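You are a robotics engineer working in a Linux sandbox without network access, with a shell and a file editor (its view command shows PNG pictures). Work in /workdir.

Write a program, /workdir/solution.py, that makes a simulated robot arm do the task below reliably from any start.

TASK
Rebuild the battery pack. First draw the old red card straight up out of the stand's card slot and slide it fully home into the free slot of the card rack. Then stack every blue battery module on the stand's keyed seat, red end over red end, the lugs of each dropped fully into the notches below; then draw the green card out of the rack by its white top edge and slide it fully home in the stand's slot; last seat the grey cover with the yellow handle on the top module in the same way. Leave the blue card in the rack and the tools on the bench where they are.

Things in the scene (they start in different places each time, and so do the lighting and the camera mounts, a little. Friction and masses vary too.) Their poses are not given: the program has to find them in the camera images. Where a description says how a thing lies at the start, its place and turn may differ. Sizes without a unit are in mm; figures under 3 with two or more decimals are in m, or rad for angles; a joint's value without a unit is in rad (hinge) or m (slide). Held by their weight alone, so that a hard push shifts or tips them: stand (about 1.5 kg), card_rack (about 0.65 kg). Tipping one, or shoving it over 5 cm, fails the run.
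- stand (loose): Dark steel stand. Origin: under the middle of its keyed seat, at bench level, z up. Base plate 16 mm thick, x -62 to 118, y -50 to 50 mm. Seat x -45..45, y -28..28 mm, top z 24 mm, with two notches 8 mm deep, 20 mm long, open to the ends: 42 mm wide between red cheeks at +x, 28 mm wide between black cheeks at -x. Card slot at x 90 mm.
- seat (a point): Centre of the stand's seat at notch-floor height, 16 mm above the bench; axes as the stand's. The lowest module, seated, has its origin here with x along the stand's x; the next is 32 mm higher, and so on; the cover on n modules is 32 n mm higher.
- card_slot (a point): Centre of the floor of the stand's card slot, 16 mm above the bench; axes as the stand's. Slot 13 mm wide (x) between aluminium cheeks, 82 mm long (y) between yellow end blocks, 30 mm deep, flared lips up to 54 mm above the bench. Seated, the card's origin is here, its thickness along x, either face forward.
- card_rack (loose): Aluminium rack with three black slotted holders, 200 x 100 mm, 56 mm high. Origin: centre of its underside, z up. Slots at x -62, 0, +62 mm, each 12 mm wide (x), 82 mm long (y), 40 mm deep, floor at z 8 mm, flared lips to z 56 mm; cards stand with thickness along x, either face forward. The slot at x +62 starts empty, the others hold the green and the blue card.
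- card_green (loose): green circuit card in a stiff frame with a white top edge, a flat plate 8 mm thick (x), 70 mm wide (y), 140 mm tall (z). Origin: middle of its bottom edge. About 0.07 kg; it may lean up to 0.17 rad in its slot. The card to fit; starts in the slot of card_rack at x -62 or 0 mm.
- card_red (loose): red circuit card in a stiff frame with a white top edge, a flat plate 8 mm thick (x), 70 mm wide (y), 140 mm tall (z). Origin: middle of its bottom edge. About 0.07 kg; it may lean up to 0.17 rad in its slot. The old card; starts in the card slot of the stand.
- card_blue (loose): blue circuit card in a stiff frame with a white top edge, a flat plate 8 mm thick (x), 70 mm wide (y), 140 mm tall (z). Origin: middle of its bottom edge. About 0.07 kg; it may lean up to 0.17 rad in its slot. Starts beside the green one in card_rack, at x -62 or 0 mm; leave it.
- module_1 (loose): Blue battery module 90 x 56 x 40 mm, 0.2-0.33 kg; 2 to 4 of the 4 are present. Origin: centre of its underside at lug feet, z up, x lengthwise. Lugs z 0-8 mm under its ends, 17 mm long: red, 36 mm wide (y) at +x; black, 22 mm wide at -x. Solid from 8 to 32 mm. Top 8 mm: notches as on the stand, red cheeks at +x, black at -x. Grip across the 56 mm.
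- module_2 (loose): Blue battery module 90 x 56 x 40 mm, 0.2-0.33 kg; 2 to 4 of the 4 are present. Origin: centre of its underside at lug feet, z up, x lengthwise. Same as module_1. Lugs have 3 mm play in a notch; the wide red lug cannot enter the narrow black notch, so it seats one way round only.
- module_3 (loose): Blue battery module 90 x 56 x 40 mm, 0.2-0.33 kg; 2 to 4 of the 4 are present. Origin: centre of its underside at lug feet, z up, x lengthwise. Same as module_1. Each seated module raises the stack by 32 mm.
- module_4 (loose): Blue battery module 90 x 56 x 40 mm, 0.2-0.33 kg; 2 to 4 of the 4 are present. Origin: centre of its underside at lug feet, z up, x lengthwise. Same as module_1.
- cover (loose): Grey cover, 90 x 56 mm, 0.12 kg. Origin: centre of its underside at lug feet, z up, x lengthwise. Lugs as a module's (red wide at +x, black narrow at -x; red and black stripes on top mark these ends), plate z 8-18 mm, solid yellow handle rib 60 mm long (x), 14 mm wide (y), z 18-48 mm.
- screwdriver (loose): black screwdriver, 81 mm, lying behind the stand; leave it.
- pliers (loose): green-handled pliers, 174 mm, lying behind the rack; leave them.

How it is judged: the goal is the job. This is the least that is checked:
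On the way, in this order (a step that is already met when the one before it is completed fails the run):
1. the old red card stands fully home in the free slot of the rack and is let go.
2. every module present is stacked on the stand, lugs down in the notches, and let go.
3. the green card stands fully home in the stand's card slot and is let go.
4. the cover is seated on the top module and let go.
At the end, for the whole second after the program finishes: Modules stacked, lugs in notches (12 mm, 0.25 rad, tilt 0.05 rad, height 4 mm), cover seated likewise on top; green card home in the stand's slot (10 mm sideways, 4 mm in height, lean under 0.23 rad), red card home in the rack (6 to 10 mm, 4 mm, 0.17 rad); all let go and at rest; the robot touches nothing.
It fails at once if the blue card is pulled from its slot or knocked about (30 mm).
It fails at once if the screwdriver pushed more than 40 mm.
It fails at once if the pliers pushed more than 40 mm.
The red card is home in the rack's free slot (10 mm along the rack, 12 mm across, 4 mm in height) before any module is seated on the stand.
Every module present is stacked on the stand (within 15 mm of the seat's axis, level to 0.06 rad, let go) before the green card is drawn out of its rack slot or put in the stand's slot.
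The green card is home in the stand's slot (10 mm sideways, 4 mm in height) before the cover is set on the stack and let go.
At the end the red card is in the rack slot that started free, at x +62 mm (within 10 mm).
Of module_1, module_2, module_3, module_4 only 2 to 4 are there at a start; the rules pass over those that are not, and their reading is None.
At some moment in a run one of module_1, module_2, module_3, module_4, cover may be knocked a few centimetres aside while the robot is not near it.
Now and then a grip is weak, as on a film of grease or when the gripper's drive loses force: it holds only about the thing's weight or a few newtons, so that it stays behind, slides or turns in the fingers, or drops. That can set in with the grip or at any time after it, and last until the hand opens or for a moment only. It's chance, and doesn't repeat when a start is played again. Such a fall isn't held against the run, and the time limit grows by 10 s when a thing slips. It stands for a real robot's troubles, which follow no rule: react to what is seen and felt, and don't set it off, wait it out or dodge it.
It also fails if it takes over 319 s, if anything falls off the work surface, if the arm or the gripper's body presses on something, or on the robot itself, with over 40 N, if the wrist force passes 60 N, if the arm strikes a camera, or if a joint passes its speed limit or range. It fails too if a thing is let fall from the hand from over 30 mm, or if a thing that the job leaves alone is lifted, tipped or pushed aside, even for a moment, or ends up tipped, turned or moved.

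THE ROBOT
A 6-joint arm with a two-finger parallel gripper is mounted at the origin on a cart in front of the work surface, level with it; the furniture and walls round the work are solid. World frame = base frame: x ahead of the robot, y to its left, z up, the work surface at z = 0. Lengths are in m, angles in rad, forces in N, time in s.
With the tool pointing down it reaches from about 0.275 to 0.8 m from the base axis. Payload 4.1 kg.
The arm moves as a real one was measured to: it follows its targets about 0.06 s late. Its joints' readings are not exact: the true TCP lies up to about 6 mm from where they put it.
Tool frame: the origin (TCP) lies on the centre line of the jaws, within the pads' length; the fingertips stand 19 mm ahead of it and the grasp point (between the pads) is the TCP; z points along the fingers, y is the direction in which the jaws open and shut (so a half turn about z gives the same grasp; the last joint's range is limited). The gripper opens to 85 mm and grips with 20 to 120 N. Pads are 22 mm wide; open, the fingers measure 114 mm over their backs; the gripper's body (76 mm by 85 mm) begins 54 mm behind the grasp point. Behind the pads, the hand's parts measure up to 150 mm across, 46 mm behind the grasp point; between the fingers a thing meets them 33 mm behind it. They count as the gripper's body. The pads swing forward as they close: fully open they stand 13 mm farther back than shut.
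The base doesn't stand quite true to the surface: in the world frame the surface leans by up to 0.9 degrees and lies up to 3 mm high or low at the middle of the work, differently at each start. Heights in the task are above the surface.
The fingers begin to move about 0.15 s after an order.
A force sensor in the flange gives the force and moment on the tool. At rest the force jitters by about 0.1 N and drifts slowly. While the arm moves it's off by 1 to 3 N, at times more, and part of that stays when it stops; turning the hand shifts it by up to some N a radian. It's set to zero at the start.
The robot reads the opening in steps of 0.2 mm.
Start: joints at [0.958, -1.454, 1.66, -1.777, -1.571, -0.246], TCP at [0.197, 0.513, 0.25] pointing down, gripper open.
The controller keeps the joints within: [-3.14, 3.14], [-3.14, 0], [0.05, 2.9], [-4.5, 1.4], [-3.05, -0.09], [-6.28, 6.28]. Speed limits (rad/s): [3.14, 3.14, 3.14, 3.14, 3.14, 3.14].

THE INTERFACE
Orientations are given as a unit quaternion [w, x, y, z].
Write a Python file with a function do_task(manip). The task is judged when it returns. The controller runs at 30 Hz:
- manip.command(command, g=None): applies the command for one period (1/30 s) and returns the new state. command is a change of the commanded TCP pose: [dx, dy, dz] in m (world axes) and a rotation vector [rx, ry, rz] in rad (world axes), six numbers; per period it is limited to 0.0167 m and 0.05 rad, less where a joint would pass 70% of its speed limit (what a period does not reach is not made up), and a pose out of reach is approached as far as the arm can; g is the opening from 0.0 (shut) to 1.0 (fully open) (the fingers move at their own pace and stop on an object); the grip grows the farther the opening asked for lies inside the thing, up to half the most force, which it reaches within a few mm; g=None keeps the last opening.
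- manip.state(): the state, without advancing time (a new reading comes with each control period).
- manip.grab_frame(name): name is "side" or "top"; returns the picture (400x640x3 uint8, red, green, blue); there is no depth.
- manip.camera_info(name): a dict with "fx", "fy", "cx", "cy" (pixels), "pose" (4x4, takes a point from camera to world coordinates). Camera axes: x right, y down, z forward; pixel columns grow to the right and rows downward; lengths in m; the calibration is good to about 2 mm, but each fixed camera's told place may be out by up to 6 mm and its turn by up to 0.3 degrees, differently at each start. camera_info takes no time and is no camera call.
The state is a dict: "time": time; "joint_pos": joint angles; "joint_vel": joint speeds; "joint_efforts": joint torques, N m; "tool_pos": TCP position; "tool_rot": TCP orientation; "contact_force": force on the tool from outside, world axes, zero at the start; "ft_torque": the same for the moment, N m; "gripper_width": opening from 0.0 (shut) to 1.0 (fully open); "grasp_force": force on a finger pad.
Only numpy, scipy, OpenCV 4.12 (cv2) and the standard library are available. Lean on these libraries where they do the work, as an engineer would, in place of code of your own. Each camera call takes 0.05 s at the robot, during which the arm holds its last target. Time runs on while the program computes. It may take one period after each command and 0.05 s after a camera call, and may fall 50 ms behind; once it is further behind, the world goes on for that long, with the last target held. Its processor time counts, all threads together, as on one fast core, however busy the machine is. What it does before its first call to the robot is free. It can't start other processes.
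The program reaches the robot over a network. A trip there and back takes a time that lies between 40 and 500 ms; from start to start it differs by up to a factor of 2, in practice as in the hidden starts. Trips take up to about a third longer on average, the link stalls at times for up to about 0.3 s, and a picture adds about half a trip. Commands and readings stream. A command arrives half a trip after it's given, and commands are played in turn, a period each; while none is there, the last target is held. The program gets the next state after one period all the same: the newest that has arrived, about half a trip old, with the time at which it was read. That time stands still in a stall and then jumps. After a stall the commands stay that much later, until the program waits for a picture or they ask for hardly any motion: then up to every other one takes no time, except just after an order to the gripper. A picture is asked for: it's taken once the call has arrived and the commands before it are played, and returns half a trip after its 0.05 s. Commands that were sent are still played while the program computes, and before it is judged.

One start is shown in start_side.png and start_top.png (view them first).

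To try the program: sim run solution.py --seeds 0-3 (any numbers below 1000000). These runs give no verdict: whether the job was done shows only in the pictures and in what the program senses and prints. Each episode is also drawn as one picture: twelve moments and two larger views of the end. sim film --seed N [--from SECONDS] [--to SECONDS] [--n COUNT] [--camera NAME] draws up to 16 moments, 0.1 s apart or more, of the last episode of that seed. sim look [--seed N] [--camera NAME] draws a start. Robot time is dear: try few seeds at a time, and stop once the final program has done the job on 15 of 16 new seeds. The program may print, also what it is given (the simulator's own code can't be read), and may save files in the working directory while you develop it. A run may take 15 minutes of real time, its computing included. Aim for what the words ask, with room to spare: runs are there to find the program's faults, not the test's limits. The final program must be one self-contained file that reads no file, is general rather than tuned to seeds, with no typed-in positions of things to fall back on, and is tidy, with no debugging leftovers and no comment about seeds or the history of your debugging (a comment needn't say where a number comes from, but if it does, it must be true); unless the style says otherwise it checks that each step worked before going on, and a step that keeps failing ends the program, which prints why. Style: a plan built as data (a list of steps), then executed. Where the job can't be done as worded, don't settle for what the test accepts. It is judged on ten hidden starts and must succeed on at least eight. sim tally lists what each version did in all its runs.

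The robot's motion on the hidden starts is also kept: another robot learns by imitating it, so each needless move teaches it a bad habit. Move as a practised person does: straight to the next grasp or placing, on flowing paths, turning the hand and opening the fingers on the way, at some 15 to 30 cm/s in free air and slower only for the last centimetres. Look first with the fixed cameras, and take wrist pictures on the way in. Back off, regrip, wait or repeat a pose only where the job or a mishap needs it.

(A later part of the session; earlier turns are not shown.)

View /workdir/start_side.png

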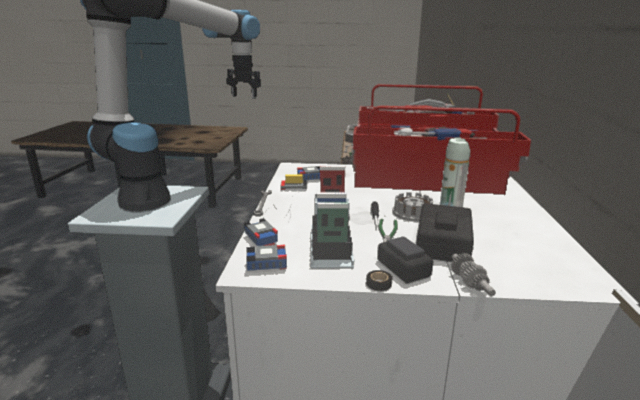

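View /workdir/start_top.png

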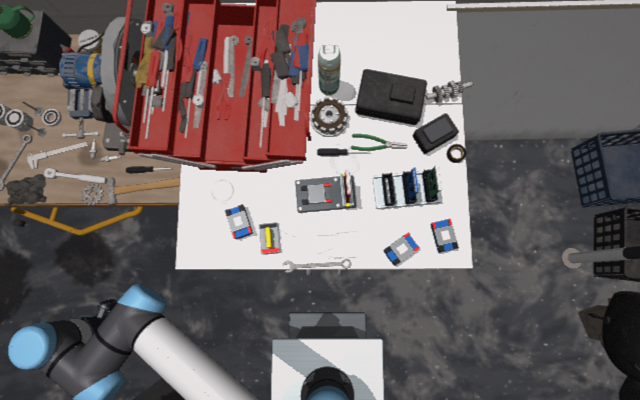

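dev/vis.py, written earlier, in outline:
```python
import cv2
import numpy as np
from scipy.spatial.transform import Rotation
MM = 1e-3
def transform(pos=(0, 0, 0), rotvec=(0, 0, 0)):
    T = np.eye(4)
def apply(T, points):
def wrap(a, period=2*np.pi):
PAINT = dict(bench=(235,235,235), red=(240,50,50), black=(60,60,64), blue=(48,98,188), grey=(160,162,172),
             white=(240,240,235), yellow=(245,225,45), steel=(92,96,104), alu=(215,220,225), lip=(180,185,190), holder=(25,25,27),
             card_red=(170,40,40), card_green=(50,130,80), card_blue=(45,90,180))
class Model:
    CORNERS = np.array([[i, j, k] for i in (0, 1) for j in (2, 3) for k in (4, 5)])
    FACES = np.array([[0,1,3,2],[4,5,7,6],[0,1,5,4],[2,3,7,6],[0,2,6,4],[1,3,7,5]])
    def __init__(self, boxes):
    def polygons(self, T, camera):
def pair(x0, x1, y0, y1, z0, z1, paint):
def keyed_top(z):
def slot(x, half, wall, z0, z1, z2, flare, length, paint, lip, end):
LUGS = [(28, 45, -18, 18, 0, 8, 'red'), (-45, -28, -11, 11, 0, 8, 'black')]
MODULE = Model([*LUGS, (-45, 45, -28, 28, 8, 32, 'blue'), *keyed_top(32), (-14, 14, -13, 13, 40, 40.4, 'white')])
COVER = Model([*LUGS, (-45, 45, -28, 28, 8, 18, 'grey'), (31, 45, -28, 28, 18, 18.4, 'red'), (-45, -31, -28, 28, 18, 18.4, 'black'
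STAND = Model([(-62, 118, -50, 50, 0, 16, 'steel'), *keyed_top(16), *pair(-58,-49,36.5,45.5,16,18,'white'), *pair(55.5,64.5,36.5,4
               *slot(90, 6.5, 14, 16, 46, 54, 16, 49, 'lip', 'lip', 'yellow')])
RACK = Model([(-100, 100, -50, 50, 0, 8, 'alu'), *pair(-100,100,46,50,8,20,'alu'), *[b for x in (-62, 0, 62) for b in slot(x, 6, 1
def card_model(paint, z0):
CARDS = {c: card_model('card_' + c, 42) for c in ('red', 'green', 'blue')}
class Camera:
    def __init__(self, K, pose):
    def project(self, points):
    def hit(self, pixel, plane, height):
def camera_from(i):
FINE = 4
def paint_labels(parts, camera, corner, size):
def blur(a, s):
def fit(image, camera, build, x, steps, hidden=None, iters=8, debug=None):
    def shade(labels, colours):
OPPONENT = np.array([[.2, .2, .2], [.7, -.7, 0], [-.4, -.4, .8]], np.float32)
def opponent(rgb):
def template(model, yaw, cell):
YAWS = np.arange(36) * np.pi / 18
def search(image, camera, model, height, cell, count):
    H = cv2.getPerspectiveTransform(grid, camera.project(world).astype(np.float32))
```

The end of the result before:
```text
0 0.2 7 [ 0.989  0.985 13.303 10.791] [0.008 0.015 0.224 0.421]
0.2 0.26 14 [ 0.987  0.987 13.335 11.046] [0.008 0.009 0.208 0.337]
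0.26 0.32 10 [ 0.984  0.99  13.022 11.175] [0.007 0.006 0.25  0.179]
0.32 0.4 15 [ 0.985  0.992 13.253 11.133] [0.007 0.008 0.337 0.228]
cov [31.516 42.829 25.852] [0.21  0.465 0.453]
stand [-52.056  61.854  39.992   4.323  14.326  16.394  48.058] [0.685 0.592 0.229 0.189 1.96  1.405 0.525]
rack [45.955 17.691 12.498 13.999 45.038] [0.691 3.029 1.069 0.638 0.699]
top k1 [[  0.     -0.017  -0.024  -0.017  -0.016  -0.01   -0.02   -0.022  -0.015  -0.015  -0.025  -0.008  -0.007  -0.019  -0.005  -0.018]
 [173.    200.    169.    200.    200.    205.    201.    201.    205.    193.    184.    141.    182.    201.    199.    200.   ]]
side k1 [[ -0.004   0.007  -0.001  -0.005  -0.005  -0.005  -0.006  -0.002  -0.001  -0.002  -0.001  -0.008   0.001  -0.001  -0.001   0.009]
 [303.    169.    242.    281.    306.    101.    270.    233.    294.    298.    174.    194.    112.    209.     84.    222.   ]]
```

```bash
cd /workdir; cat > dev/explore2.py <<'E'
import numpy as np, cv2, pickle
from scipy.spatial.transform import Rotation as R
def do_task(m):
    log=[]; shots=[]
    s=m.state(); P=s['tool_pos'].copy(); Q=R.from_quat(s['tool_rot'],scalar_first=True)
    def cmd(p,q,g=None,tag=''):
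        nonlocal P,Q
        s=m.command(np.r_[p-P,(q*Q.inv()).as_rotvec()],g); P=p.copy();Q=q
        return s
    def down(yaw): return R.from_euler('z',yaw)*R.from_euler('x',np.pi)
    def move(p,yaw,g=None,v=.35):
        p=np.array(p,float);p0=P.copy();q0=Q;rv=(down(yaw)*q0.inv()).as_rotvec()
        T=max(1.5*np.linalg.norm(p-p0)/v,1.6*np.linalg.norm(rv)/1.4,.4);n=int(T*30)+1
        for i in range(1,n+1):
            u=i/n;u=u*u*(3-2*u); cmd(p0+u*(p-p0),R.from_rotvec(u*rv)*q0,g,'move')
    def shot():
        for i in range(6): cmd(P,Q)
        a=m.grab_frame('top');b=m.grab_frame('side');shots.append((a,b,m.state()))
    shot()
    move([.44,.33,.09],1.2); shot()
    move([.44,.15,.2],1.2); move([.50,.03,.19],1.5); shot()
    move([.59,-.2,.21],0.3); shot()
    move([.42,-.33,.2],0.3); move([.41,-.35,.09],0.); shot()
    key='%06d'%int(abs(m.camera_info('top')['pose'][0,3])*1e6)
    pickle.dump(dict(shots=shots,top=m.camera_info('top'),side=m.camera_info('side')),open(f'/workdir/data/marks_{key}.pkl','wb'))
E
sim run dev/explore2.py --seeds 0-7
cat > dev/explore3.py <<'E'
import numpy as np, cv2, pickle
from scipy.spatial.transform import Rotation as R
def do_task(m):
    log=[]
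    s=m.state(); P=s['tool_pos'].copy(); Q=R.from_quat(s['tool_rot'],scalar_first=True)
    def cmd(p,q,g=None,tag=''):
        nonlocal P,Q
        s=m.command(np.r_[p-P,(q*Q.inv()).as_rotvec()],g); P=p.copy();Q=q
        log.append(dict(s,cmd=P.copy(),g=g,tag=tag)); return s
    def down(yaw): return R.from_euler('z',yaw)*R.from_euler('x',np.pi)
    def move(p,yaw,g=None,v=.25):
        p=np.array(p,float);p0=P.copy();q0=Q;rv=(down(yaw)*q0.inv()).as_rotvec()
        T=max(1.6*np.linalg.norm(p-p0)/v,1.6*np.linalg.norm(rv)/1.4,.4);n=int(T*30)+1
        for i in range(1,n+1):
            u=i/n;u=u*u*(3-2*u); cmd(p0+u*(p-p0),R.from_rotvec(u*rv)*q0,g,'move')
    def hold(n,g=None,tag='hold'):
        for i in range(n): s=cmd(P,Q,g,tag)
        return s
    yaw=4.1414-np.pi
    move([.4606,.2874,.09],yaw); move([.4606,.2874,.028],yaw)
    for w in [60,58,57,56,55.5,55,54.5,54,53,52,50,45]:
        s=hold(18,w/85); print(w,round(s['gripper_width']*85,1),round(s['grasp_force'],1),s['contact_force'].round(1))
    hold(15,62/85)
    for w in [55.3,54.5,53]:
        s=hold(18,w/85); print('grip',w,round(s['gripper_width']*85,1),round(s['grasp_force'],1))
        z=P[2]
        move(P+[0,0,.004],yaw); s=hold(8); print('lifted',s['contact_force'].round(2),s['ft_torque'].round(3),round(s['grasp_force'],1))
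        for i in range(50):
            s=cmd(P-[0,0,.004/30],Q)
            if i>26 and i%2==0: print('   ',round((s['tool_pos'][2]-z)*1e3,2),s['contact_force'].round(1),round(s['grasp_force'],1),round(s['gripper_width']*85,1))
            if s['contact_force'][2]>30: break
        for i in range(3): cmd(P+[0,0,.0003],Q)
        hold(15,62/85); move([P[0],P[1],z],yaw)
E
sim run dev/explore3.py --seeds 3
```

```text
seed 0: ran (9.7 s)
  peaks (forces smoothed over 0.04 s; joint_speed as a share of its limit): {'wrist_N': 2.46, 'joint_speed': 0.43}
seed 1: ran (9.81 s)
  peaks (forces smoothed over 0.04 s; joint_speed as a share of its limit): {'wrist_N': 2.55, 'joint_speed': 0.43}
seed 2: ran (9.82 s)
  peaks (forces smoothed over 0.04 s; joint_speed as a share of its limit): {'wrist_N': 2.46, 'joint_speed': 0.43}
seed 3: ran (10.07 s)
  peaks (forces smoothed over 0.04 s; joint_speed as a share of its limit): {'wrist_N': 4.9, 'joint_speed': 0.43}
seed 4: ran (9.77 s)
  peaks (forces smoothed over 0.04 s; joint_speed as a share of its limit): {'wrist_N': 4.88, 'joint_speed': 0.43}
seed 5: ran (10.11 s)
  peaks (forces smoothed over 0.04 s; joint_speed as a share of its limit): {'wrist_N': 2.44, 'joint_speed': 0.43}
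seed 6: ran (9.93 s)
  peaks (forces smoothed over 0.04 s; joint_speed as a share of its limit): {'wrist_N': 4.17, 'joint_speed': 0.43}
seed 7: ran (9.7 s)
  peaks (forces smoothed over 0.04 s; joint_speed as a share of its limit): {'wrist_N': 5.18, 'joint_speed': 0.43}
seed 0 drawn, picture: /workdir/pics/film_27_0.png
seed 1 drawn, picture: /workdir/pics/film_27_1.png
seed 2 drawn, picture: /workdir/pics/film_27_2.png
seed 3 drawn, picture: /workdir/pics/film_27_3.png
seed 4 drawn, picture: /workdir/pics/film_27_4.png
seed 5 drawn, picture: /workdir/pics/film_27_5.png
seed 6 drawn, picture: /workdir/pics/film_27_6.png
seed 7 drawn, picture: /workdir/pics/film_27_7.png
8 run
seed 3: ran (23.57 s)
  peaks (forces smoothed over 0.04 s; joint_speed as a share of its limit): {'wrist_N': 40.71, 'joint_speed': 0.18}
  printed:
    60 60.0 0.6 [-1.  -0.   0.9]
    58 58.1 0.7 [-0.9  0.3  0.9]
    57 56.9 0.7 [-1.1  0.3  1.1]
    56 56.0 0.7 [-1.2  0.2  1.2]
    55.5 55.6 8.8 [-1.5  0.2  2.1]
    55 55.5 22.2 [-1.9  0.1  3.4]
    54.5 55.2 37.0 [-2.3 -0.2  4.8]
    54 55.0 51.8 [-2.8 -0.5  6. ]
    53 54.8 62.6 [-3.2 -0.4  6.9]
    52 54.8 62.6 [-2.8 -0.7  6.7]
    50 54.8 62.6 [-2.9 -0.8  6.9]
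    45 54.8 62.6 [-3.1 -0.5  6.8]
    grip 55.3 55.5 13.9
    lifted [-0.06 -0.44 -3.23] [-0.023  0.004  0.008] 14.0
        0.51 [-0.  -0.3 -2.7] 14.0 55.5
        0.28 [ 0.  -0.4 -3. ] 14.0 55.5
        0.12 [-2.  -1.1  2.9] 14.6 55.5
        0.08 [-2.6 -1.2  4.4] 14.8 55.5
        -0.02 [-4.6 -2.1 10.2] 15.5 55.5
        -0.01 [-5.6 -2.4 12.6] 15.8 55.5
        -0.05 [-7.  -3.3 17. ] 16.2 55.5
        -0.13 [-8.8 -4.1 21.8] 16.8 55.5
        -0.16 [-9.9 -4.5 25.8] 17.1 55.5
        -0.23 [-12.9  -5.7  31.4] 17.7 55.5
    grip 54.5 55.2 37.0
    lifted [ 0.59 -0.32 -2.84] [-0.03  -0.014 -0.012] 37.3
        0.63 [ 0.1 -0.5 -2.7] 37.3 55.2
        0.33 [-1.1 -0.8 -0.4] 37.5 55.2
        0.24 [-2.4 -1.3  3.6] 38.0 55.2
        0.17 [-4.1 -1.6  8. ] 38.5 55.2
        0.12 [-5.5 -2.3 12.6] 39.1 55.2
        0.07 [-6.9 -2.8 16.8] 39.6 55.2
        0.06 [-8.2 -3.6 20.9] 40.1 55.2
        -0.04 [-9.3 -3.7 24.5] 40.5 55.2
        -0.05 [-10.9  -4.4  28.7] 41.1 55.2
    grip 53 54.8 64.5
    lifted [ 0.26 -0.52 -3.1 ] [-0.013  0.    -0.006] 63.6
        0.59 [ 0.3 -0.2 -2.8] 63.6 54.8
        0.4 [-2.  -1.2  2.5] 64.2 54.8
        0.37 [-3.4 -1.5  6.8] 64.8 54.8
        0.3 [-4.7 -2.3 10.6] 65.3 54.8
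        0.27 [-6.2 -2.9 14.8] 65.8 54.8
        0.19 [-7.4 -3.  18.6] 66.2 54.8
        0.14 [-8.7 -3.6 22.6] 66.7 54.8
        0.1 [-10.1  -4.4  26.6] 67.2 54.8
        0.05 [-11.8  -4.8  31.4] 67.8 54.8
seed 3 drawn, picture: /workdir/pics/film_28_3.png
1 run
```

```bash
cd /workdir; cat > dev/t4.py <<'E'
import pickle,time,sys,glob
sys.path.insert(0,'/workdir/dev')
from vis import *
from scipy.optimize import least_squares
np.set_printoptions(precision=4,suppress=True,linewidth=200)
D=[pickle.load(open(f,'rb')) for f in sorted(glob.glob('/workdir/data/marks_*.pkl'))]
def fk(q,p):
    d=[p[0],0,0,p[3],p[4],p[5]];a=[0,-p[1],-p[2],0,0,0];al=[np.pi/2,0,0,np.pi/2,-np.pi/2,0]
    T=transform(rotvec=(0,0,np.pi))
    for i in range(6): T=T@transform(rotvec=(0,0,q[i]))@transform((a[i],0,d[i]),(al[i],0,0))
    return T
S=[s[2] for d in D for s in d['shots']]+[s[2] for s in pickle.load(open('/workdir/data/explore.pkl','rb'))['shots']]
r=least_squares(lambda p:np.concatenate([fk(s['joint_pos'],[.163,*p])[:3,3]-s['tool_pos'] for s in S]),[.425,.392,.134,.1,.256])
print(r.x,np.abs(r.fun).max()); print(fk(S[1]['joint_pos'],[.163,*r.x])[:3,:3],Rotation.from_quat(S[1]['tool_rot'],scalar_first=True).as_matrix())
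def crop(im,uv,w,h,f): return cv2.resize(cv2.getRectSubPix(im,(w,h),(float(round(uv[0])),float(round(uv[1])))),None,fx=f,fy=f,interpolation=cv2.INTER_NEAREST)
rows=[]
for d in D[:4]:
    t,s=camera_from(d['top']),camera_from(d['side'])
    rows.append(np.hstack([np.vstack([crop(sh[0],t.project(sh[2]['tool_pos']+[0,0,.305]),61,61,3),crop(sh[1],s.project(sh[2]['tool_pos']+[0,0,.21]),61,101,3)]) for sh in d['shots']]))
cv2.imwrite('/tmp/a.png',np.vstack([np.hstack(rows[:2]),np.hstack(rows[2:])])[...,::-1])
E
python3 dev/t4.py
```

View /tmp/a.png

```text
[0.425  0.392  0.134  0.1    0.2544] 1.0893508317622036e-12
[[ 0.932  -0.3624 -0.    ]
 [-0.3624 -0.932  -0.    ]
 [-0.      0.0001 -1.    ]] [[ 0.3624  0.932  -0.    ]
 [ 0.932  -0.3624 -0.    ]
 [-0.0001 -0.     -1.    ]]
```

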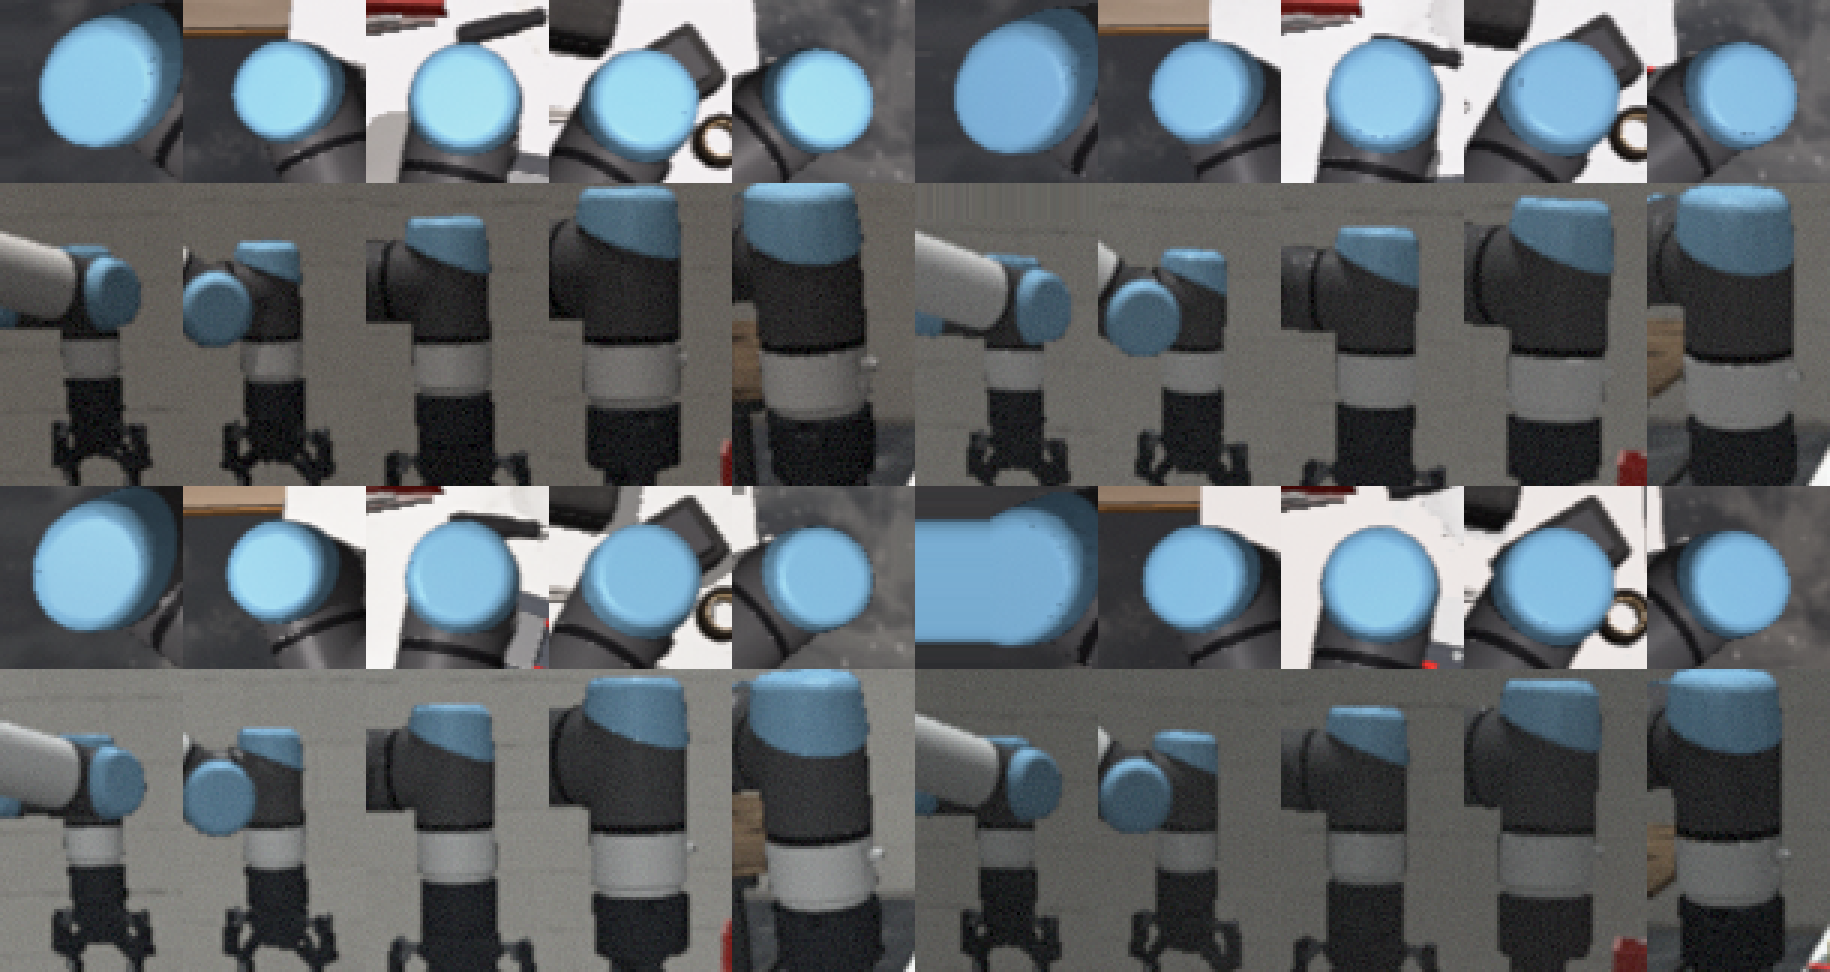

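```bash
cd /workdir; cat > dev/t5.py <<'E'
import pickle,time,sys,glob
sys.path.insert(0,'/workdir/dev')
from vis import *
from scipy.optimize import least_squares
from scipy.ndimage import map_coordinates
np.set_printoptions(precision=2,suppress=True,linewidth=200)
D=[pickle.load(open(f,'rb')) for f in sorted(glob.glob('/workdir/data/marks_*.pkl'))]
DH=[(0,.163,np.pi/2),(-.425,0,0),(-.392,0,0),(0,.134,np.pi/2),(0,.1,-np.pi/2),(0,.2544,0)]
def frames(q):
    F=[transform(rotvec=(0,0,np.pi))]
    for qi,(a,d,al) in zip(q,DH): F.append(F[-1]@transform(rotvec=(0,0,qi))@transform((a,0,d),(al,0,0)))
    return F
A=np.linspace(0,2*np.pi,60,endpoint=False)
def ring(r,h,slope=0,a=A): return np.c_[r*np.cos(a),r*np.sin(a),-h-slope*r*np.sin(a)]*MM
def cap_outline(cam,W,g):
    pts=np.vstack([ring(g[0],g[1]),ring(g[2],g[3]),ring(g[4],g[5],g[6])])
    px=cam.project(apply(W,pts)); n=np.c_[np.cos(A),np.sin(A)]
    return px[(px@n.T).argmax(0)],n
def band_outline(cam,W,g):
    eye=apply(np.linalg.inv(W),cam.pose[:3,3]); az=np.arctan2(eye[1],eye[0]); half=np.arccos(.038/np.hypot(*eye[:2]))
    P,N=[],[]
    arc=az+np.linspace(-.8,.8,12)
    for r,h,s in((38,g[0],1),(38,g[1],-1)):
        P.append(ring(r,h,0,arc));N.append(P[-1]+[0,0,s*.001])
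    for r,hs in((g[2],np.linspace(-49,-42,5)),(g[3],np.linspace(-122,-106,10))):
        for s in(-1,1):
            a=np.full(len(hs),az+s*half);P.append(ring(r,hs,0,a));N.append(ring(r+1,hs,0,a))
    p=cam.project(apply(W,np.vstack(P)));n=cam.project(apply(W,np.vstack(N)))-p
    return p,n/np.linalg.norm(n,axis=1,keepdims=True)
def edges(ch,p,n,reach):
    def samp(q): return map_coordinates(ch,np.moveaxis(q[...,::-1],-1,0),order=1,mode='nearest')
    sh=np.stack(np.meshgrid(*[np.arange(-reach,reach+1)]*2),-1).reshape(-1,1,2)
    d=samp(p+sh+n)-samp(p+sh-n)
    s=sh[np.clip(d,-25,25).sum(1).argmax(),0].astype(float)
    t=np.arange(-2.5,2.51,.25)[:,None,None]
    for _ in range(2):
        q=p+s+t*n; d=samp(q+.6*n)-samp(q-.6*n)
        w=np.maximum(d-.6*d.max(0),0)+1e-9; off=(w*t[:,0]).sum(0)/w.sum(0); ok=(d.max(0)>6)&(abs(off)<1.8)
        r=least_squares(lambda x:(n@x-off)[ok],[0,0],loss='cauchy',f_scale=.4)
        meas=p+s+off[:,None]*n
        s=s+r.x
    return s,meas,ok,r.fun
gc=np.array([33,56,37.5,49,39.5,18,.45]); gb=np.array([-54,-100,38,37.5])
for rnd in range(3):
    obs=[]
    for k,d in enumerate(D):
        t,s=camera_from(d['top']),camera_from(d['side'])
        for j,sh in enumerate(d['shots']):
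            W=frames(sh[2]['joint_pos'])[5]
            f=sh[0].astype(np.float32);ch=blur(f[...,2]-f[...,0],.5)*-1
            if j>0: obs.append(('cap',k,j,t,W,*edges(ch,*cap_outline(t,W,gc),10)))
            ch=blur(sh[1].astype(np.float32).mean(2),.6)
            obs.append(('band',k,j,s,W,*edges(ch,*band_outline(s,W,gb),8)))
    def resid(kind,g):
        out=[]
        for o in obs:
            if o[0]!=kind: continue
            p,n=(cap_outline if kind=='cap' else band_outline)(o[3],o[4],g)
            e=((o[6]-p)*n).sum(1)[o[7]];n=n[o[7]]
            out.append(e-n@np.linalg.lstsq(n,e,rcond=None)[0])
        return np.concatenate(out)
    g0=gc.copy()
    r=least_squares(lambda g:np.r_[resid('cap',g),(g-g0)*[.3,3,.3,.3,.3,.3,3]],gc,loss='soft_l1',f_scale=.4);gc=r.x;print('cap',gc,r.fun.std())
    g0=gb.copy()
    r=least_squares(lambda g:np.r_[resid('band',g),(g-g0)*.3],gb,loss='soft_l1',f_scale=.4);gb=r.x;print('band',gb,r.fun.std())
for kind in('cap','band'):
    M=np.array([o[5] for o in obs if o[0]==kind]).reshape(len(D),-1)
    print(kind);print(M);print('mean',M.mean(0),'\n',np.array([(o[7].sum()) for o in obs if o[0]==kind]))
E
python3 dev/t5.py
```

```text
cap [33.   56.   35.83 49.6  37.67 17.09  0.57] 0.24882724656281754
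band [ -55.3  -100.8    37.13   36.93] 0.27950963154155395
cap [33.69 56.   35.82 50.51 37.05 14.54  0.67] 0.2733625266183137
band [ -56.27 -101.8    37.16   36.95] 0.27696374138722424
cap [33.89 56.01 35.88 50.69 36.87 14.01  0.69] 0.28258255803465404
band [ -57.21 -102.76   37.18   36.97] 0.2722322428945863
cap
[[ 2.67 -0.21  1.99  1.62  1.06  3.   -0.61  2.58]
 [ 3.55 -0.1   3.19  0.72  3.06  1.01  2.24  1.14]
 [ 1.06 -2.24  1.01 -1.11  1.25 -0.39 -0.17 -0.04]
 [ 2.27  0.26  1.81  1.45  1.22  1.79  0.04  1.26]
 [ 2.36  0.15  2.03  1.06  1.84  1.11  1.41  1.18]
 [ 1.86 -2.43  1.47 -0.83  1.38  0.06 -0.06  0.6 ]
 [ 2.1   1.37  0.9   3.66  0.12  5.24 -1.55  4.78]
 [-0.36  1.58 -1.07  3.24 -2.03  4.1  -3.31  3.49]]
mean [ 1.94 -0.2   1.42  1.23  0.99  1.99 -0.25  1.87] 
 [60 60 60 58 60 60 60 60 60 60 60 60 60 60 60 60 60 59 59 60 60 60 60 60 60 60 60 60 60 60 60 60]
band
[[-0.89 -1.82 -0.93 -1.98 -1.87 -2.34 -2.5  -2.59 -3.84 -2.78]
 [ 2.5   2.05  1.62  1.59  1.26  1.35  0.8   1.07  0.26  0.18]
 [ 0.27 -1.26  0.07 -1.58 -0.34 -1.6  -0.84 -1.64 -1.06 -1.66]
 [-0.49 -0.49 -0.64 -0.71 -1.77 -1.   -2.2  -1.2  -2.77 -1.91]
 [ 2.44 -0.31  1.6  -0.81  1.35 -1.15  0.47 -1.52  0.24 -2.16]
 [ 1.   -1.17  0.48 -0.89  0.18 -0.78 -0.31 -0.44 -1.4  -1.17]
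 [-0.33 -1.25 -0.4  -0.96 -0.91 -1.   -1.59 -0.76 -2.84 -0.86]
 [ 2.37  0.13  1.95  0.17  1.26  0.08  0.97  0.13 -0.2  -0.44]]
mean [ 0.86 -0.52  0.47 -0.65 -0.11 -0.8  -0.65 -0.87 -1.45 -1.35] 
 [54 51 54 54 54 53 49 54 54 54 54 50 54 54 54 54 49 54 54 54 54 49 54 54 54 54 49 54 54 54 52 49 54 54 54 53 49 54 54 54]
```

```bash
cd /workdir; cat > dev/part1.py <<'E'
"""Rebuild the battery pack: red card to the rack, modules on the stand, green card in, cover on.

Things are found by fitting box models to the two fixed cameras' pictures. The cameras, the bench
and the arm's joints are calibrated against each other while the job runs, from the wrist as it
shows in those same pictures. Lengths are in m; tables and numbers written with MM are in mm.
"""
from dataclasses import dataclass
from functools import cache

import cv2
import numpy as np
from scipy import fft
from scipy.ndimage import map_coordinates
from scipy.optimize import least_squares
from scipy.spatial.transform import Rotation

cv2.setNumThreads(1)

MM = 1e-3
PERIOD = 1 / 30


# ---------------------------------------------------------------- geometry

def transform(pos=(0, 0, 0), rotvec=(0, 0, 0)):
    T = np.eye(4)
    T[:3, :3] = cv2.Rodrigues(np.array(rotvec, float))[0]
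    T[:3, 3] = pos
    return T


def apply(T, points):
    return np.asarray(points, float) @ T[:3, :3].T + T[:3, 3]


def inverse(T):
    return np.linalg.inv(T)


def heading(T):
    return np.arctan2(T[1, 0], T[0, 0])


def wrap(angle):
    return (angle + np.pi) % (2 * np.pi) - np.pi


def blur(image, sigma):
    return cv2.GaussianBlur(image, (0, 0), sigma)


# ---------------------------------------------------------------- the arm's kinematics

UPPER_ARM, FOREARM, SHOULDER, WRIST_SIDE, WRIST_OUT, WRIST_TO_TCP = .425, .392, .163, .134, .1, .2544
LINKS = [transform((a, 0, d), (alpha, 0, 0)) for a, d, alpha in [
    (0, SHOULDER, np.pi / 2), (-UPPER_ARM, 0, 0), (-FOREARM, 0, 0),
    (0, WRIST_SIDE, np.pi / 2), (0, WRIST_OUT, -np.pi / 2), (0, WRIST_TO_TCP, 0)]]


def arm_frames(joints):
    """Denavit-Hartenberg frames from the base (0) over the wrist's centre (5) to the tool (6)."""
    frames = [transform(rotvec=(0, 0, np.pi))]
    for q, link in zip(joints, LINKS):
        frames.append(frames[-1] @ transform(rotvec=(0, 0, q)) @ link)
    frames[6] = frames[6] @ transform(rotvec=(0, 0, -np.pi / 2))
    return frames


def arm_joints(pos, yaw=0.):
    """Joint angles that put the tool at pos, pointing down."""
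    radius = np.hypot(pos[0], pos[1])
    base = np.arctan2(pos[1], pos[0]) - np.arcsin(WRIST_SIDE / radius)
    out, up = np.sqrt(radius ** 2 - WRIST_SIDE ** 2) - WRIST_OUT, pos[2] + WRIST_TO_TCP - SHOULDER
    elbow = np.arccos(np.clip((out ** 2 + up ** 2 - UPPER_ARM ** 2 - FOREARM ** 2) / (2 * UPPER_ARM * FOREARM), -1, 1))
    lift = -np.arctan2(up, out) - np.arctan2(FOREARM * np.sin(elbow), UPPER_ARM + FOREARM * np.cos(elbow))
    return np.array([base, lift, elbow, -np.pi / 2 - lift - elbow, -np.pi / 2, base - yaw])


# ---------------------------------------------------------------- box models of the things

PAINT = dict(bench=(235, 235, 235), red=(240, 50, 50), black=(60, 60, 64), blue=(48, 98, 188),
             grey=(160, 162, 172), white=(240, 240, 235), yellow=(245, 225, 45), steel=(92, 96, 104),
             aluminium=(215, 220, 225), cheek=(180, 185, 190), holder=(25, 25, 27),
             card_red=(190, 45, 45), card_green=(80, 170, 120), card_blue=(60, 110, 210))


class Model:
    """Painted boxes (x0, x1, y0, y1, z0, z1, paint). Each paint has one colour for each way it faces."""
    CORNERS = np.array([[i, j, k] for i in (0, 1) for j in (2, 3) for k in (4, 5)])
    FACES = np.array([[0, 1, 3, 2], [4, 5, 7, 6], [0, 1, 5, 4], [2, 3, 7, 6], [0, 2, 6, 4], [1, 3, 7, 5]])
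    OVERDRAW = np.array([-.3, .3, -.3, .3, 0, 0]) * MM      # by which a filled polygon comes out too large

    def __init__(self, boxes):
        self.bounds = np.array([box[:6] for box in boxes], float) * MM
        self.corners = (self.bounds - self.OVERDRAW)[:, self.CORNERS]
        self.low, self.high = self.bounds[:, ::2].min(0), self.bounds[:, 1::2].max(0)
        self.centre = (self.low + self.high) / 2
        self.paints = sorted({box[6] for box in boxes})
        self.labels = np.array([6 * self.paints.index(box[6]) + np.arange(6) for box in boxes])

    def colours(self, T):
        """Rough colour of each label: the light comes from above."""
        light = .5 + .5 * np.maximum(np.repeat(T[2, :3], 2) * np.tile([-1, 1], 3), 0)
        return np.vstack([np.outer(light, PAINT[paint]) for paint in self.paints])

    def polygons(self, T, camera):
        """The faces turned to the camera and their labels, in the order in which to paint them."""
        eye = (camera.pose[:3, 3] - T[:3, 3]) @ T[:3, :3]
        outside = (np.repeat(eye, 2) - self.bounds) * np.tile([-1, 1], 3)
        gap = np.maximum(outside, 0)
        order = np.lexsort((-gap[:, :4].sum(1), self.bounds[:, 4] if eye[2] > 0 else -self.bounds[:, 5]))
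        facing = outside[order] > 0
        return camera.project(apply(T, self.corners))[:, self.FACES][order][facing], self.labels[order][facing]


def mirrored(x0, x1, y0, y1, z0, z1, paint):
    return [(x0, x1, y0, y1, z0, z1, paint), (x0, x1, -y1, -y0, z0, z1, paint)]


def keyed_top(z):
    return [(-25, 25, -28, 28, z, z + 8, 'grey'), *mirrored(25, 45, 21, 28, z, z + 8, 'red'),
            *mirrored(-45, -25, 14, 28, z, z + 8, 'black')]


def slot_boxes(x, half_gap, wall, lip, half_length, floor, rim, paint, end_paint):
    boxes = mirrored(x - half_gap, x + half_gap, 41, half_length, floor, rim, end_paint)
    for s in (-1, 1):
        boxes.append((*sorted((x + s * half_gap, x + s * wall)), -half_length, half_length, floor, rim, paint))
        boxes.append((*sorted((x + s * (half_gap + 1), x + s * lip)), -half_length, half_length, rim, rim + 8, paint))
    return boxes


def card_model(colour, bottom):
    return Model([(-4, 4, -35, 35, bottom, 126, 'card_' + colour), (-4, 4, -35, 35, 126, 140, 'white')])


LUGS = [(28, 45, -18, 18, 0, 8, 'red'), (-45, -28, -11, 11, 0, 8, 'black')]
MODULE = Model([*LUGS, (-45, 45, -28, 28, 8, 32, 'blue'), *keyed_top(32), (-13.6, 13.6, -11.4, 11.4, 40, 40.4, 'white')])
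COVER = Model([*LUGS, (-45, 45, -28, 28, 8, 18, 'grey'), (31, 43, -26, 26, 18, 18.4, 'red'),
               (-43, -31, -26, 26, 18, 18.4, 'black'), (-30, 30, -7, 7, 18.1, 48, 'yellow')])
STAND = Model([(-62, 118, -50, 50, 0, 16, 'steel'), *keyed_top(16),
               *mirrored(-56.6, -47.4, 35.4, 44.6, 16, 18, 'white'), *mirrored(57.4, 66.6, 35.4, 44.6, 16, 18, 'white'),
               *slot_boxes(90, 6.5, 14.5, 16.5, 48.5, 16, 46, 'cheek', 'yellow')])
RACK = Model([(-100, 100, -50, 50, 0, 8, 'aluminium'), *mirrored(-100, 100, 46, 50, 8, 18, 'aluminium'),
              *[box for x in (-62, 0, 62) for box in slot_boxes(x, 6, 12.7, 14.3, 45, 8, 48, 'holder', 'holder')]])
CARD = {colour: card_model(colour, 0) for colour in ('red', 'green', 'blue')}
CARD_ABOVE_SLOT = {colour: card_model(colour, 40) for colour in CARD}


# ---------------------------------------------------------------- cameras and model fitting

@dataclass
class Camera:
    focal: np.ndarray
    centre: np.ndarray
    pose: np.ndarray
    barrel: float = 0.

    def project(self, points):
        local = (np.asarray(points) - self.pose[:3, 3]) @ self.pose[:3, :3]
        flat = local[..., :2] / local[..., 2:]
        return flat * (1 + self.barrel * (flat ** 2).sum(-1, keepdims=True)) * self.focal + self.centre

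    def hit(self, pixel, plane, height):
        """The point seen at the pixel that lies at the given height above the plane."""
        flat = (pixel - self.centre) / self.focal
        ray = self.pose[:3, :3] @ np.r_[flat / (1 + self.barrel * flat @ flat), 1]
        eye, normal = self.pose[:3, 3], plane[:3, 2]
        return eye + ray * (height + normal @ (plane[:3, 3] - eye)) / (normal @ ray)


FINE = 4        # rendered samples across a pixel
OPPONENT = np.array([[.2, .2, .2], [.7, -.7, 0], [-.4, -.4, .8]], np.float32)


def opponent(rgb):
    """Lightness, red-green and blue-yellow, weighted so that shadows count for little."""
    return rgb.astype(np.float32) @ OPPONENT.T


def render(parts, camera, corner, size):
    """Oversampled label picture of a window; parts are (model, pose), the farthest first."""
    canvas = np.zeros((size[1] * FINE, size[0] * FINE), np.uint8)
    first = 1
    for model, T in parts:
        quads, labels = model.polygons(T, camera)
        for quad, label in zip(np.rint(((quads - corner + .5) * FINE - .5) * 16).astype(np.int32), labels):
            cv2.fillConvexPoly(canvas, quad, int(first + label), cv2.LINE_8, 4)
        first += 6 * len(model.paints)
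    return canvas


def rough_colours(parts):
    return np.vstack([PAINT['bench'], *[model.colours(T) for model, T in parts]]).astype(np.float32)


def coloured(labels, colours):
    table = np.zeros((256, 1, 3), np.uint8)
    table[:len(colours), 0] = np.clip(colours, 0, 255)
    fine = cv2.LUT(cv2.merge([labels] * 3), table)
    return blur(cv2.resize(fine, None, fx=1 / FINE, fy=1 / FINE, interpolation=cv2.INTER_AREA).astype(np.float32), .75)


def window_round(parts, camera, margin, shape):
    pixels = np.vstack([camera.project(apply(T, model.corners)).reshape(-1, 2) for model, T in parts])
    limit = np.array(shape[1::-1])
    low = np.clip(np.floor(pixels.min(0)) - margin, 0, limit - 8).astype(int)
    high = np.clip(np.ceil(pixels.max(0)) + margin + 1, low + 8, limit).astype(int)
    return low, tuple(high - low), np.s_[low[1]:high[1], low[0]:high[0]]


def share_in_view(parts, camera, hidden):
    corner, size, window = window_round(parts, camera, 1, hidden.shape)
    inside = render(parts, camera, corner, size)[::FINE, ::FINE] > 0
    return (inside & ~hidden[window]).sum() / max(inside.sum(), 1)


def best_shift(image, camera, parts, hidden, reach):
    """Whole-pixel shift, within reach, at which the parts match the picture best."""
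    corner, size, window = window_round(parts, camera, 1, image.shape)
    labels = render(parts, camera, corner, size)
    mask = ((labels[FINE // 2::FINE, FINE // 2::FINE] > 0) & ~hidden[window]).astype(np.float32)
    area = cv2.getRectSubPix(image, (size[0] + 2 * reach, size[1] + 2 * reach), tuple(corner + (np.array(size) - 1) / 2))
    scores = cv2.matchTemplate(opponent(area), opponent(coloured(labels, rough_colours(parts))), cv2.TM_CCOEFF_NORMED, mask=mask)
    return np.array(cv2.minMaxLoc(np.nan_to_num(scores, posinf=0))[3]) - reach


def fit(image, camera, build, start, steps, hidden, rounds=8):
    """Adjusts the parameters of build(x) -> parts until the rendered parts match the picture.

    The faces' colours and the background are estimated along with them; hidden pixels are left out.
    Returns the parameters and the correlation of the picture with the model in its rough colours.
    """
    x, steps = np.array(start, float), np.array(steps, float)
    corner, size, window = window_round(build(x), camera, 6, image.shape)
    seen = blur(image[window].astype(np.float32), .6)
    free = ~hidden[window]
    rough = rough_colours(build(x))
    cell = np.arange(size[1] * FINE)[:, None] // FINE * size[0] + np.arange(size[0] * FINE) // FINE
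    trust = np.ones(free.shape, np.float32)
    for _ in range(rounds):
        labels = render(build(x), camera, corner, size)
        used = np.union1d([0], np.flatnonzero(np.bincount(labels.ravel())))
        index = np.zeros(256, int)
        index[used] = np.arange(len(used))
        share = np.bincount((cell * len(used) + index[labels]).ravel(), minlength=free.size * len(used))
        share = blur(share.reshape(*free.shape, -1).astype(np.float32) / FINE ** 2, .75).reshape(*free.shape, -1)
        outside, faces = share[..., 0], share[..., 1:]
        base = free * cv2.dilate((outside < .5).astype(np.float32), np.ones((3, 3))) * (.25 + .75 * (1 - outside) ** 4)
        if base.sum() < 20:
            return x, 0.
        clear = (outside > .93) * free + np.float32(1e-4)
        ground = blur(seen * clear[..., None], 1.2) / blur(clear, 1.2)[..., None]
        own = seen - outside[..., None] * ground
        weighted = (faces * (base * trust)[..., None]).reshape(free.size, -1).T
        colours = rough.copy()
        colours[used[1:]] = np.linalg.solve(weighted @ faces.reshape(free.size, -1) + .05 * np.eye(len(used) - 1),
                                            weighted @ own.reshape(-1, 3) + .05 * rough[used[1:]])
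        colours[0] = np.average(ground, (0, 1), base * outside + 1e-6)
        error = own - faces @ colours[used[1:]]
        miss = np.linalg.norm(error, axis=-1)
        trust = 1 / (1 + (miss / max(20, 2.5 * np.median(miss[base > 0]))) ** 2)
        slopes = np.stack([(coloured(render(build(x + d), camera, corner, size), colours)
                            - coloured(render(build(x - d), camera, corner, size), colours)).ravel() / 2 for d in np.diag(steps)])
        pull = slopes * np.repeat(base * trust, 3)
        move = np.linalg.solve(pull @ slopes.T + 1000 * np.eye(len(x)), pull @ error.ravel())
        x += np.clip(1.3 * move, -2, 2) * steps
        if np.abs(move).max() < .06:
            break
    a, b = [(c - np.average(c, (0, 1), base)) * np.sqrt(base)[..., None]
            for c in (opponent(seen), opponent(faces @ rough[used[1:]] + outside[..., None] * ground))]
    return x, (a * b).sum() / np.sqrt((a * a).sum() * (b * b).sum() + 1e-9)


CELL, MAP_SHAPE, MAP_CORNER = 4 * MM, (128, 288), (.27, -.576)       # a map of what the arm can reach
YAWS = np.arange(36) * np.pi / 18


@cache
def templates(model, tipped=(0., 0., 0.)):
    """Spectra of the model's look from above and of its outline, for each of the YAWS."""
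    far = 50.
    camera = Camera(np.full(2, far / CELL), np.array(MAP_SHAPE[::-1]) // 2, transform((0, 0, far), np.pi * np.sqrt([.5, .5, 0])))
    looks, masks = [], []
    for yaw in YAWS:
        parts = [(model, transform(rotvec=(0, 0, yaw)) @ transform(rotvec=tipped) @ transform(-model.centre))]
        labels = render(parts, camera, 0, MAP_SHAPE[::-1])
        mask = cv2.dilate((labels[FINE // 2::FINE, FINE // 2::FINE] > 0).astype(np.float32), np.ones((3, 3)))
        look = opponent(coloured(labels, rough_colours(parts)))
        look = (look - look[mask > 0].mean(0)) * mask[..., None]
        looks.append(np.moveaxis(look / np.linalg.norm(look), -1, 0))
        masks.append(mask)
    masks = np.array(masks[:len(YAWS) // 2])
    return *[fft.rfft2(fft.ifftshift(a, (-2, -1))).conj() for a in (np.array(looks), masks)], masks.sum((1, 2))[:, None, None]


def search(image, camera, model, height, count, tipped=(0., 0., 0.)):
    """The best few places (x, y, yaw) of the model's centre on the map, by normalised correlation."""
    cells = np.array([[0, 0], [MAP_SHAPE[1], 0], MAP_SHAPE[::-1], [0, MAP_SHAPE[0]]], np.float32)
    pixels = camera.project(np.c_[MAP_CORNER + CELL * cells[:, ::-1], np.full(4, height)]).astype(np.float32)
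    plan = cv2.warpPerspective(blur(image, .7), cv2.getPerspectiveTransform(pixels, cells), MAP_SHAPE[::-1])
    plan = np.moveaxis(opponent(plan), -1, 0)
    looks, masks, area = templates(model, tipped)
    spectrum = fft.rfft2(plan)
    spread = fft.irfft2(masks * fft.rfft2((plan ** 2).sum(0))) - (fft.irfft2(masks[:, None] * spectrum) ** 2).sum(1) / area
    scores = fft.irfft2((looks * spectrum).sum(1)) / np.tile(np.sqrt(np.maximum(spread, 100 * area)), (2, 1, 1))
    best, found = scores.max(0), []
    for _ in range(count):
        _, score, _, (column, row) = cv2.minMaxLoc(best)
        found.append((score, *(MAP_CORNER + CELL * np.array([row, column])), YAWS[scores[:, row, column].argmax()]))
        cv2.circle(best, (column, row), int(40 * MM / CELL), -1, -1)
    return found


# ---------------------------------------------------------------- marks on the wrist

AROUND = np.linspace(0, 2 * np.pi, 60, endpoint=False)
CAP_TOP, BAND_TOP, BAND_BOTTOM = 56, -54.4, -100        # heights above the wrist's centre


def ring(radius, height, angles=AROUND):
    return np.c_[radius * np.cos(angles), radius * np.sin(angles), -height * np.ones(len(angles))] * MM


def cap_outline(camera, wrist):
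    """Points and outward normals of the outline of the wrist's blue cap."""
    points = np.vstack([ring(33.9, CAP_TOP), ring(35.9, CAP_TOP - 5.3), ring(36.9, CAP_TOP - 42 + 25.5 * np.sin(AROUND))])
    pixels, normals = camera.project(apply(wrist, points)), np.c_[np.cos(AROUND), np.sin(AROUND)]
    return pixels[(pixels @ normals.T).argmax(0)], normals


def band_outline(camera, wrist):
    """Points and dark-to-light normals of the silver band's edges and of the dark flanks above and below it."""
    eye = apply(inverse(wrist), camera.pose[:3, 3])
    facing, flank = np.arctan2(eye[1], eye[0]), np.arccos(37 * MM / np.hypot(*eye[:2]))
    arc = facing + np.linspace(-.8, .8, 12)
    heights = np.tile(np.r_[BAND_TOP + np.linspace(5, 12, 5), BAND_BOTTOM - np.linspace(6, 22, 10)], 2)
    sides = facing + np.repeat([-flank, flank], len(heights) // 2)
    points, lighter = [camera.project(apply(wrist, np.vstack([
        ring(38, BAND_TOP - d, arc), ring(38, BAND_BOTTOM + d, arc), ring(37 + d, heights, sides)]))) for d in (0, 1)]
    return points, (lighter - points) / np.linalg.norm(lighter - points, axis=1, keepdims=True)


def outline_shift(channel, points, normals, reach):
    """The shift that puts the outline on edges where the channel rises along the normals, or None."""
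    def rise(at, half):
        ahead, behind = [map_coordinates(channel, np.moveaxis((at + s * normals)[..., ::-1], -1, 0), order=1, mode='nearest')
                         for s in (half, -half)]
        return ahead - behind

    shifts = np.stack(np.meshgrid(*[np.arange(-reach, reach + 1.)] * 2), -1).reshape(-1, 1, 2)
    shift = shifts[np.clip(rise(points + shifts, 1), -25, 25).sum(1).argmax(), 0]
    along = np.arange(-2.5, 2.6, .25)[:, None]
    for _ in range(2):
        slope = rise(points + shift + along[..., None] * normals, .6)
        peak = np.maximum(slope - .6 * slope.max(0), 0) + 1e-9
        offset = (peak * along).sum(0) / peak.sum(0)
        good = (slope.max(0) > 6) & (np.abs(offset) < 1.8)
        if good.mean() < .6:
            return None
        result = least_squares(lambda s: (normals @ s - offset)[good], [0, 0], lambda s: normals[good], loss='cauchy', f_scale=.4)
        shift = shift + result.x
    return shift if (np.abs(result.fun) < .7).sum() > .6 * len(points) else None
E
cat > dev/t6.py <<'E'
import pickle,time,sys,glob
sys.path.insert(0,'/workdir/dev')
from part1 import *
np.set_printoptions(precision=2,suppress=True,linewidth=200)
D=[pickle.load(open(f,'rb')) for f in sorted(glob.glob('/workdir/data/marks_*.pkl'))]
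def camof(i): return Camera(np.array([i['fx'],i['fy']]),np.array([i['cx'],i['cy']]),np.array(i['pose']))
def P(x): return transform((x[0],x[1],0),(0,0,x[2]))
s=D[0]['shots'][1][2]; print(arm_frames(s['joint_pos'])[6][:3,:3],Rotation.from_quat(s['tool_rot'],scalar_first=True).as_matrix(),arm_joints(s['tool_pos'],1.2)-s['joint_pos'])
for m in(MODULE,COVER,STAND,RACK):templates(m)
none=np.zeros((400,640),bool);OBS=[]
for k,d in enumerate(D):
    t,s=camof(d['top']),camof(d['side']);ob=[]
    for j,sh in enumerate(d['shots']):
        q=sh[2]['joint_pos'];W=arm_frames(q)[5]
        f=sh[0].astype(np.float32)
        if j:
            o=outline_shift(blur(f[...,0]-f[...,2],.5),*cap_outline(t,W),10)
            if o is not None: ob.append(('cap',q,t.project(apply(W,[0,0,-.05]))+o))
        o=outline_shift(blur(sh[1].astype(np.float32).mean(2),.6),*band_outline(s,W),8)
        if o is not None: ob.append(('band',q,s.project(apply(W,[0,0,.1]))+o))
    top,side=d['shots'][0][:2];things=[];t0=time.process_time()
    for m,h,c in[(MODULE,.036,4),(COVER,.025,1),(STAND,.02,1),(RACK,.04,1)]:
        for r in search(top,t,m,h,c):
            if r[0]<.68: continue
            x0=np.array(r[1:]);x0[:2]-=apply(P([0,0,x0[2]]),m.centre)[:2]
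            def parts(T,m=m):
                if m is STAND: return[(m,T),(CARD_ABOVE_SLOT['red'],T@transform((.09,0,.016)))]
                if m is RACK: return[(m,T),(CARD_ABOVE_SLOT['green'],T@transform((0,0,.008))),(CARD_ABOVE_SLOT['blue'],T@transform((-.062,0,.008)))]
                return[(m,T)]
            x,match=fit(top,t,lambda x:parts(P(x)),x0,[.001,.001,.02],none)
            things.append((m,P(x),parts,h,match,r[0]))
    print(k,len(ob),'t',round(time.process_time()-t0,2),[(round(a[4],2),round(a[5],2)) for a in things])
    things.sort(key=lambda a:a[1][1,3]);hid=none.copy();row=[]
    for m,T,parts,h,_,_ in things:
        t0=time.process_time()
        v=share_in_view(parts(T),s,hid)
        if v>.5:
            sh=best_shift(side,s,parts(T),hid,10)
            def b(x): return parts(transform(s.pose[:3,:2]@x)@T)
            dist=(T[:3,3]-s.pose[:3,3])@s.pose[:3,2]
            x,match=fit(side,s,b,sh*dist/437,[.001,.001],hid)
            p=apply(T,[0,0,h]);px=s.project(p+s.pose[:3,:2]@x)
            row.append(f"{'MCSR'[[MODULE,COVER,STAND,RACK].index(m)]} v{v:.2f} m{match:.2f} {px-s.project(p)} {time.process_time()-t0:.2f}")
            if match>.75: ob.append(('obj','MCSR'[[MODULE,COVER,STAND,RACK].index(m)],t.project(p),h,px))
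        hid|=cv2.dilate((render(parts(T),s,0,(640,400))[::4,::4]>0).astype(np.uint8),np.ones((7,7)))>0
    print('    ',*row,sep=' | ');OBS.append((d['top'],d['side'],ob))
pickle.dump(OBS,open('/tmp/obs.pkl','wb'))
E
export OMP_NUM_THREADS=1 OPENBLAS_NUM_THREADS=1; python3 dev/t6.py
```

```text
[[ 0.36  0.93 -0.  ]
 [ 0.93 -0.36 -0.  ]
 [-0.   -0.   -1.  ]] [[ 0.36  0.93 -0.  ]
 [ 0.93 -0.36 -0.  ]
 [-0.   -0.   -1.  ]] [-0. -0.  0. -0.  0. -0.]
0 9 t 0.62 [(np.float32(0.97), 0.91), (np.float32(0.97), 0.9), (np.float32(0.98), 0.96), (np.float32(0.91), 0.82), (np.float32(0.9), 0.77)]
     | R v1.00 m0.88 [-0.13  1.  ] 0.02 | M v1.00 m0.92 [-0.66  0.88] 0.01 | S v0.81 m0.81 [-0.12  0.43] 0.03
1 9 t 0.16 [(np.float32(0.98), 0.88), (np.float32(0.98), 0.84), (np.float32(0.98), 0.91), (np.float32(0.95), 0.79), (np.float32(0.95), 0.76)]
     | M v1.00 m0.92 [1.83 2.88] 0.01 | R v1.00 m0.89 [1.25 1.8 ] 0.03 | C v1.00 m0.92 [2.05 3.18] 0.01 | S v0.94 m0.83 [1.82 2.87] 0.03
2 9 t 0.15 [(np.float32(0.98), 0.91), (np.float32(0.98), 0.86), (np.float32(0.98), 0.82), (np.float32(0.95), 0.87), (np.float32(0.92), 0.77)]
     | M v1.00 m0.93 [-1.18  0.88] 0.02 | S v0.99 m0.73 [-0.69 -0.43] 0.03 | M v0.74 m0.94 [-1.78 -1.33] 0.01
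3 9 t 0.19 [(np.float32(0.98), 0.95), (np.float32(0.98), 0.9), (np.float32(0.97), 0.85), (np.float32(0.98), 0.82), (np.float32(0.99), 0.89), (np.float32(0.95), 0.87), (np.float32(0.87), 0.74)]
     | M v1.00 m0.93 [-2.35  1.39] 0.01 | R v1.00 m0.74 [-2.07  0.18] 0.02 | M v0.93 m0.93 [-2.31  0.46] 0.01 | S v0.85 m0.83 [-1.75  0.34] 0.03 | M v0.59 m0.91 [-2.05 -1.06] 0.01
4 8 t 0.18 [(np.float32(0.99), 0.92), (np.float32(0.98), 0.9), (np.float32(0.98), 0.85), (np.float32(0.98), 0.84), (np.float32(0.98), 0.93), (np.float32(0.91), 0.72), (np.float32(0.92), 0.78)]
     | C v1.00 m0.94 [ 2.03 -2.56] 0.01 | R v1.00 m0.90 [ 1.04 -2.03] 0.01 | M v0.85 m0.93 [ 1.2  -2.13] 0.01 | S v0.86 m0.84 [ 1.31 -1.85] 0.02 | M v1.00 m0.93 [ 1.48 -1.78] 0.01
5 9 t 0.2 [(np.float32(0.98), 0.9), (np.float32(0.97), 0.89), (np.float32(0.99), 0.88), (np.float32(0.98), 0.88), (np.float32(0.99), 0.89), (np.float32(0.92), 0.83), (np.float32(0.94), 0.75)]
     | M v1.00 m0.94 [-1.02  0.03] 0.01 | R v1.00 m0.86 [-1.44 -0.29] 0.03 | M v0.94 m0.95 [-1.32 -0.31] 0.01 | S v0.56 m0.77 [-0.57 -0.53] 0.04 | C v0.96 m0.92 [-2.21 -1.2 ] 0.01
6 9 t 0.15 [(np.float32(0.98), 0.95), (np.float32(0.98), 0.9), (np.float32(0.97), 0.89), (np.float32(0.98), 0.87), (np.float32(0.82), 0.83), (np.float32(0.9), 0.78)]
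     | M v1.00 m0.93 [ 1.46 -0.66] 0.02 | R v1.00 m0.73 [ 1.9  -0.05] 0.02 | M v1.00 m0.94 [ 1.2  -0.58] 0.01 | S v0.57 m0.79 [ 1.47 -0.65] 0.03 | M v0.57 m0.95 [ 0.06 -0.91] 0.01
7 9 t 0.2 [(np.float32(0.98), 0.96), (np.float32(0.97), 0.9), (np.float32(0.98), 0.84), (np.float32(0.98), 0.89), (np.float32(0.89), 0.73), (np.float32(0.86), 0.72)]
     | R v1.00 m0.74 [3.77 2.69] 0.03 | M v1.00 m0.93 [2.37 2.17] 0.01 | S v0.52 m0.83 [2.63 1.33] 0.03 | M v1.00 m0.93 [2.13 1.22] 0.01 | C v0.72 m0.90 [1.76 1.33] 0.01
```

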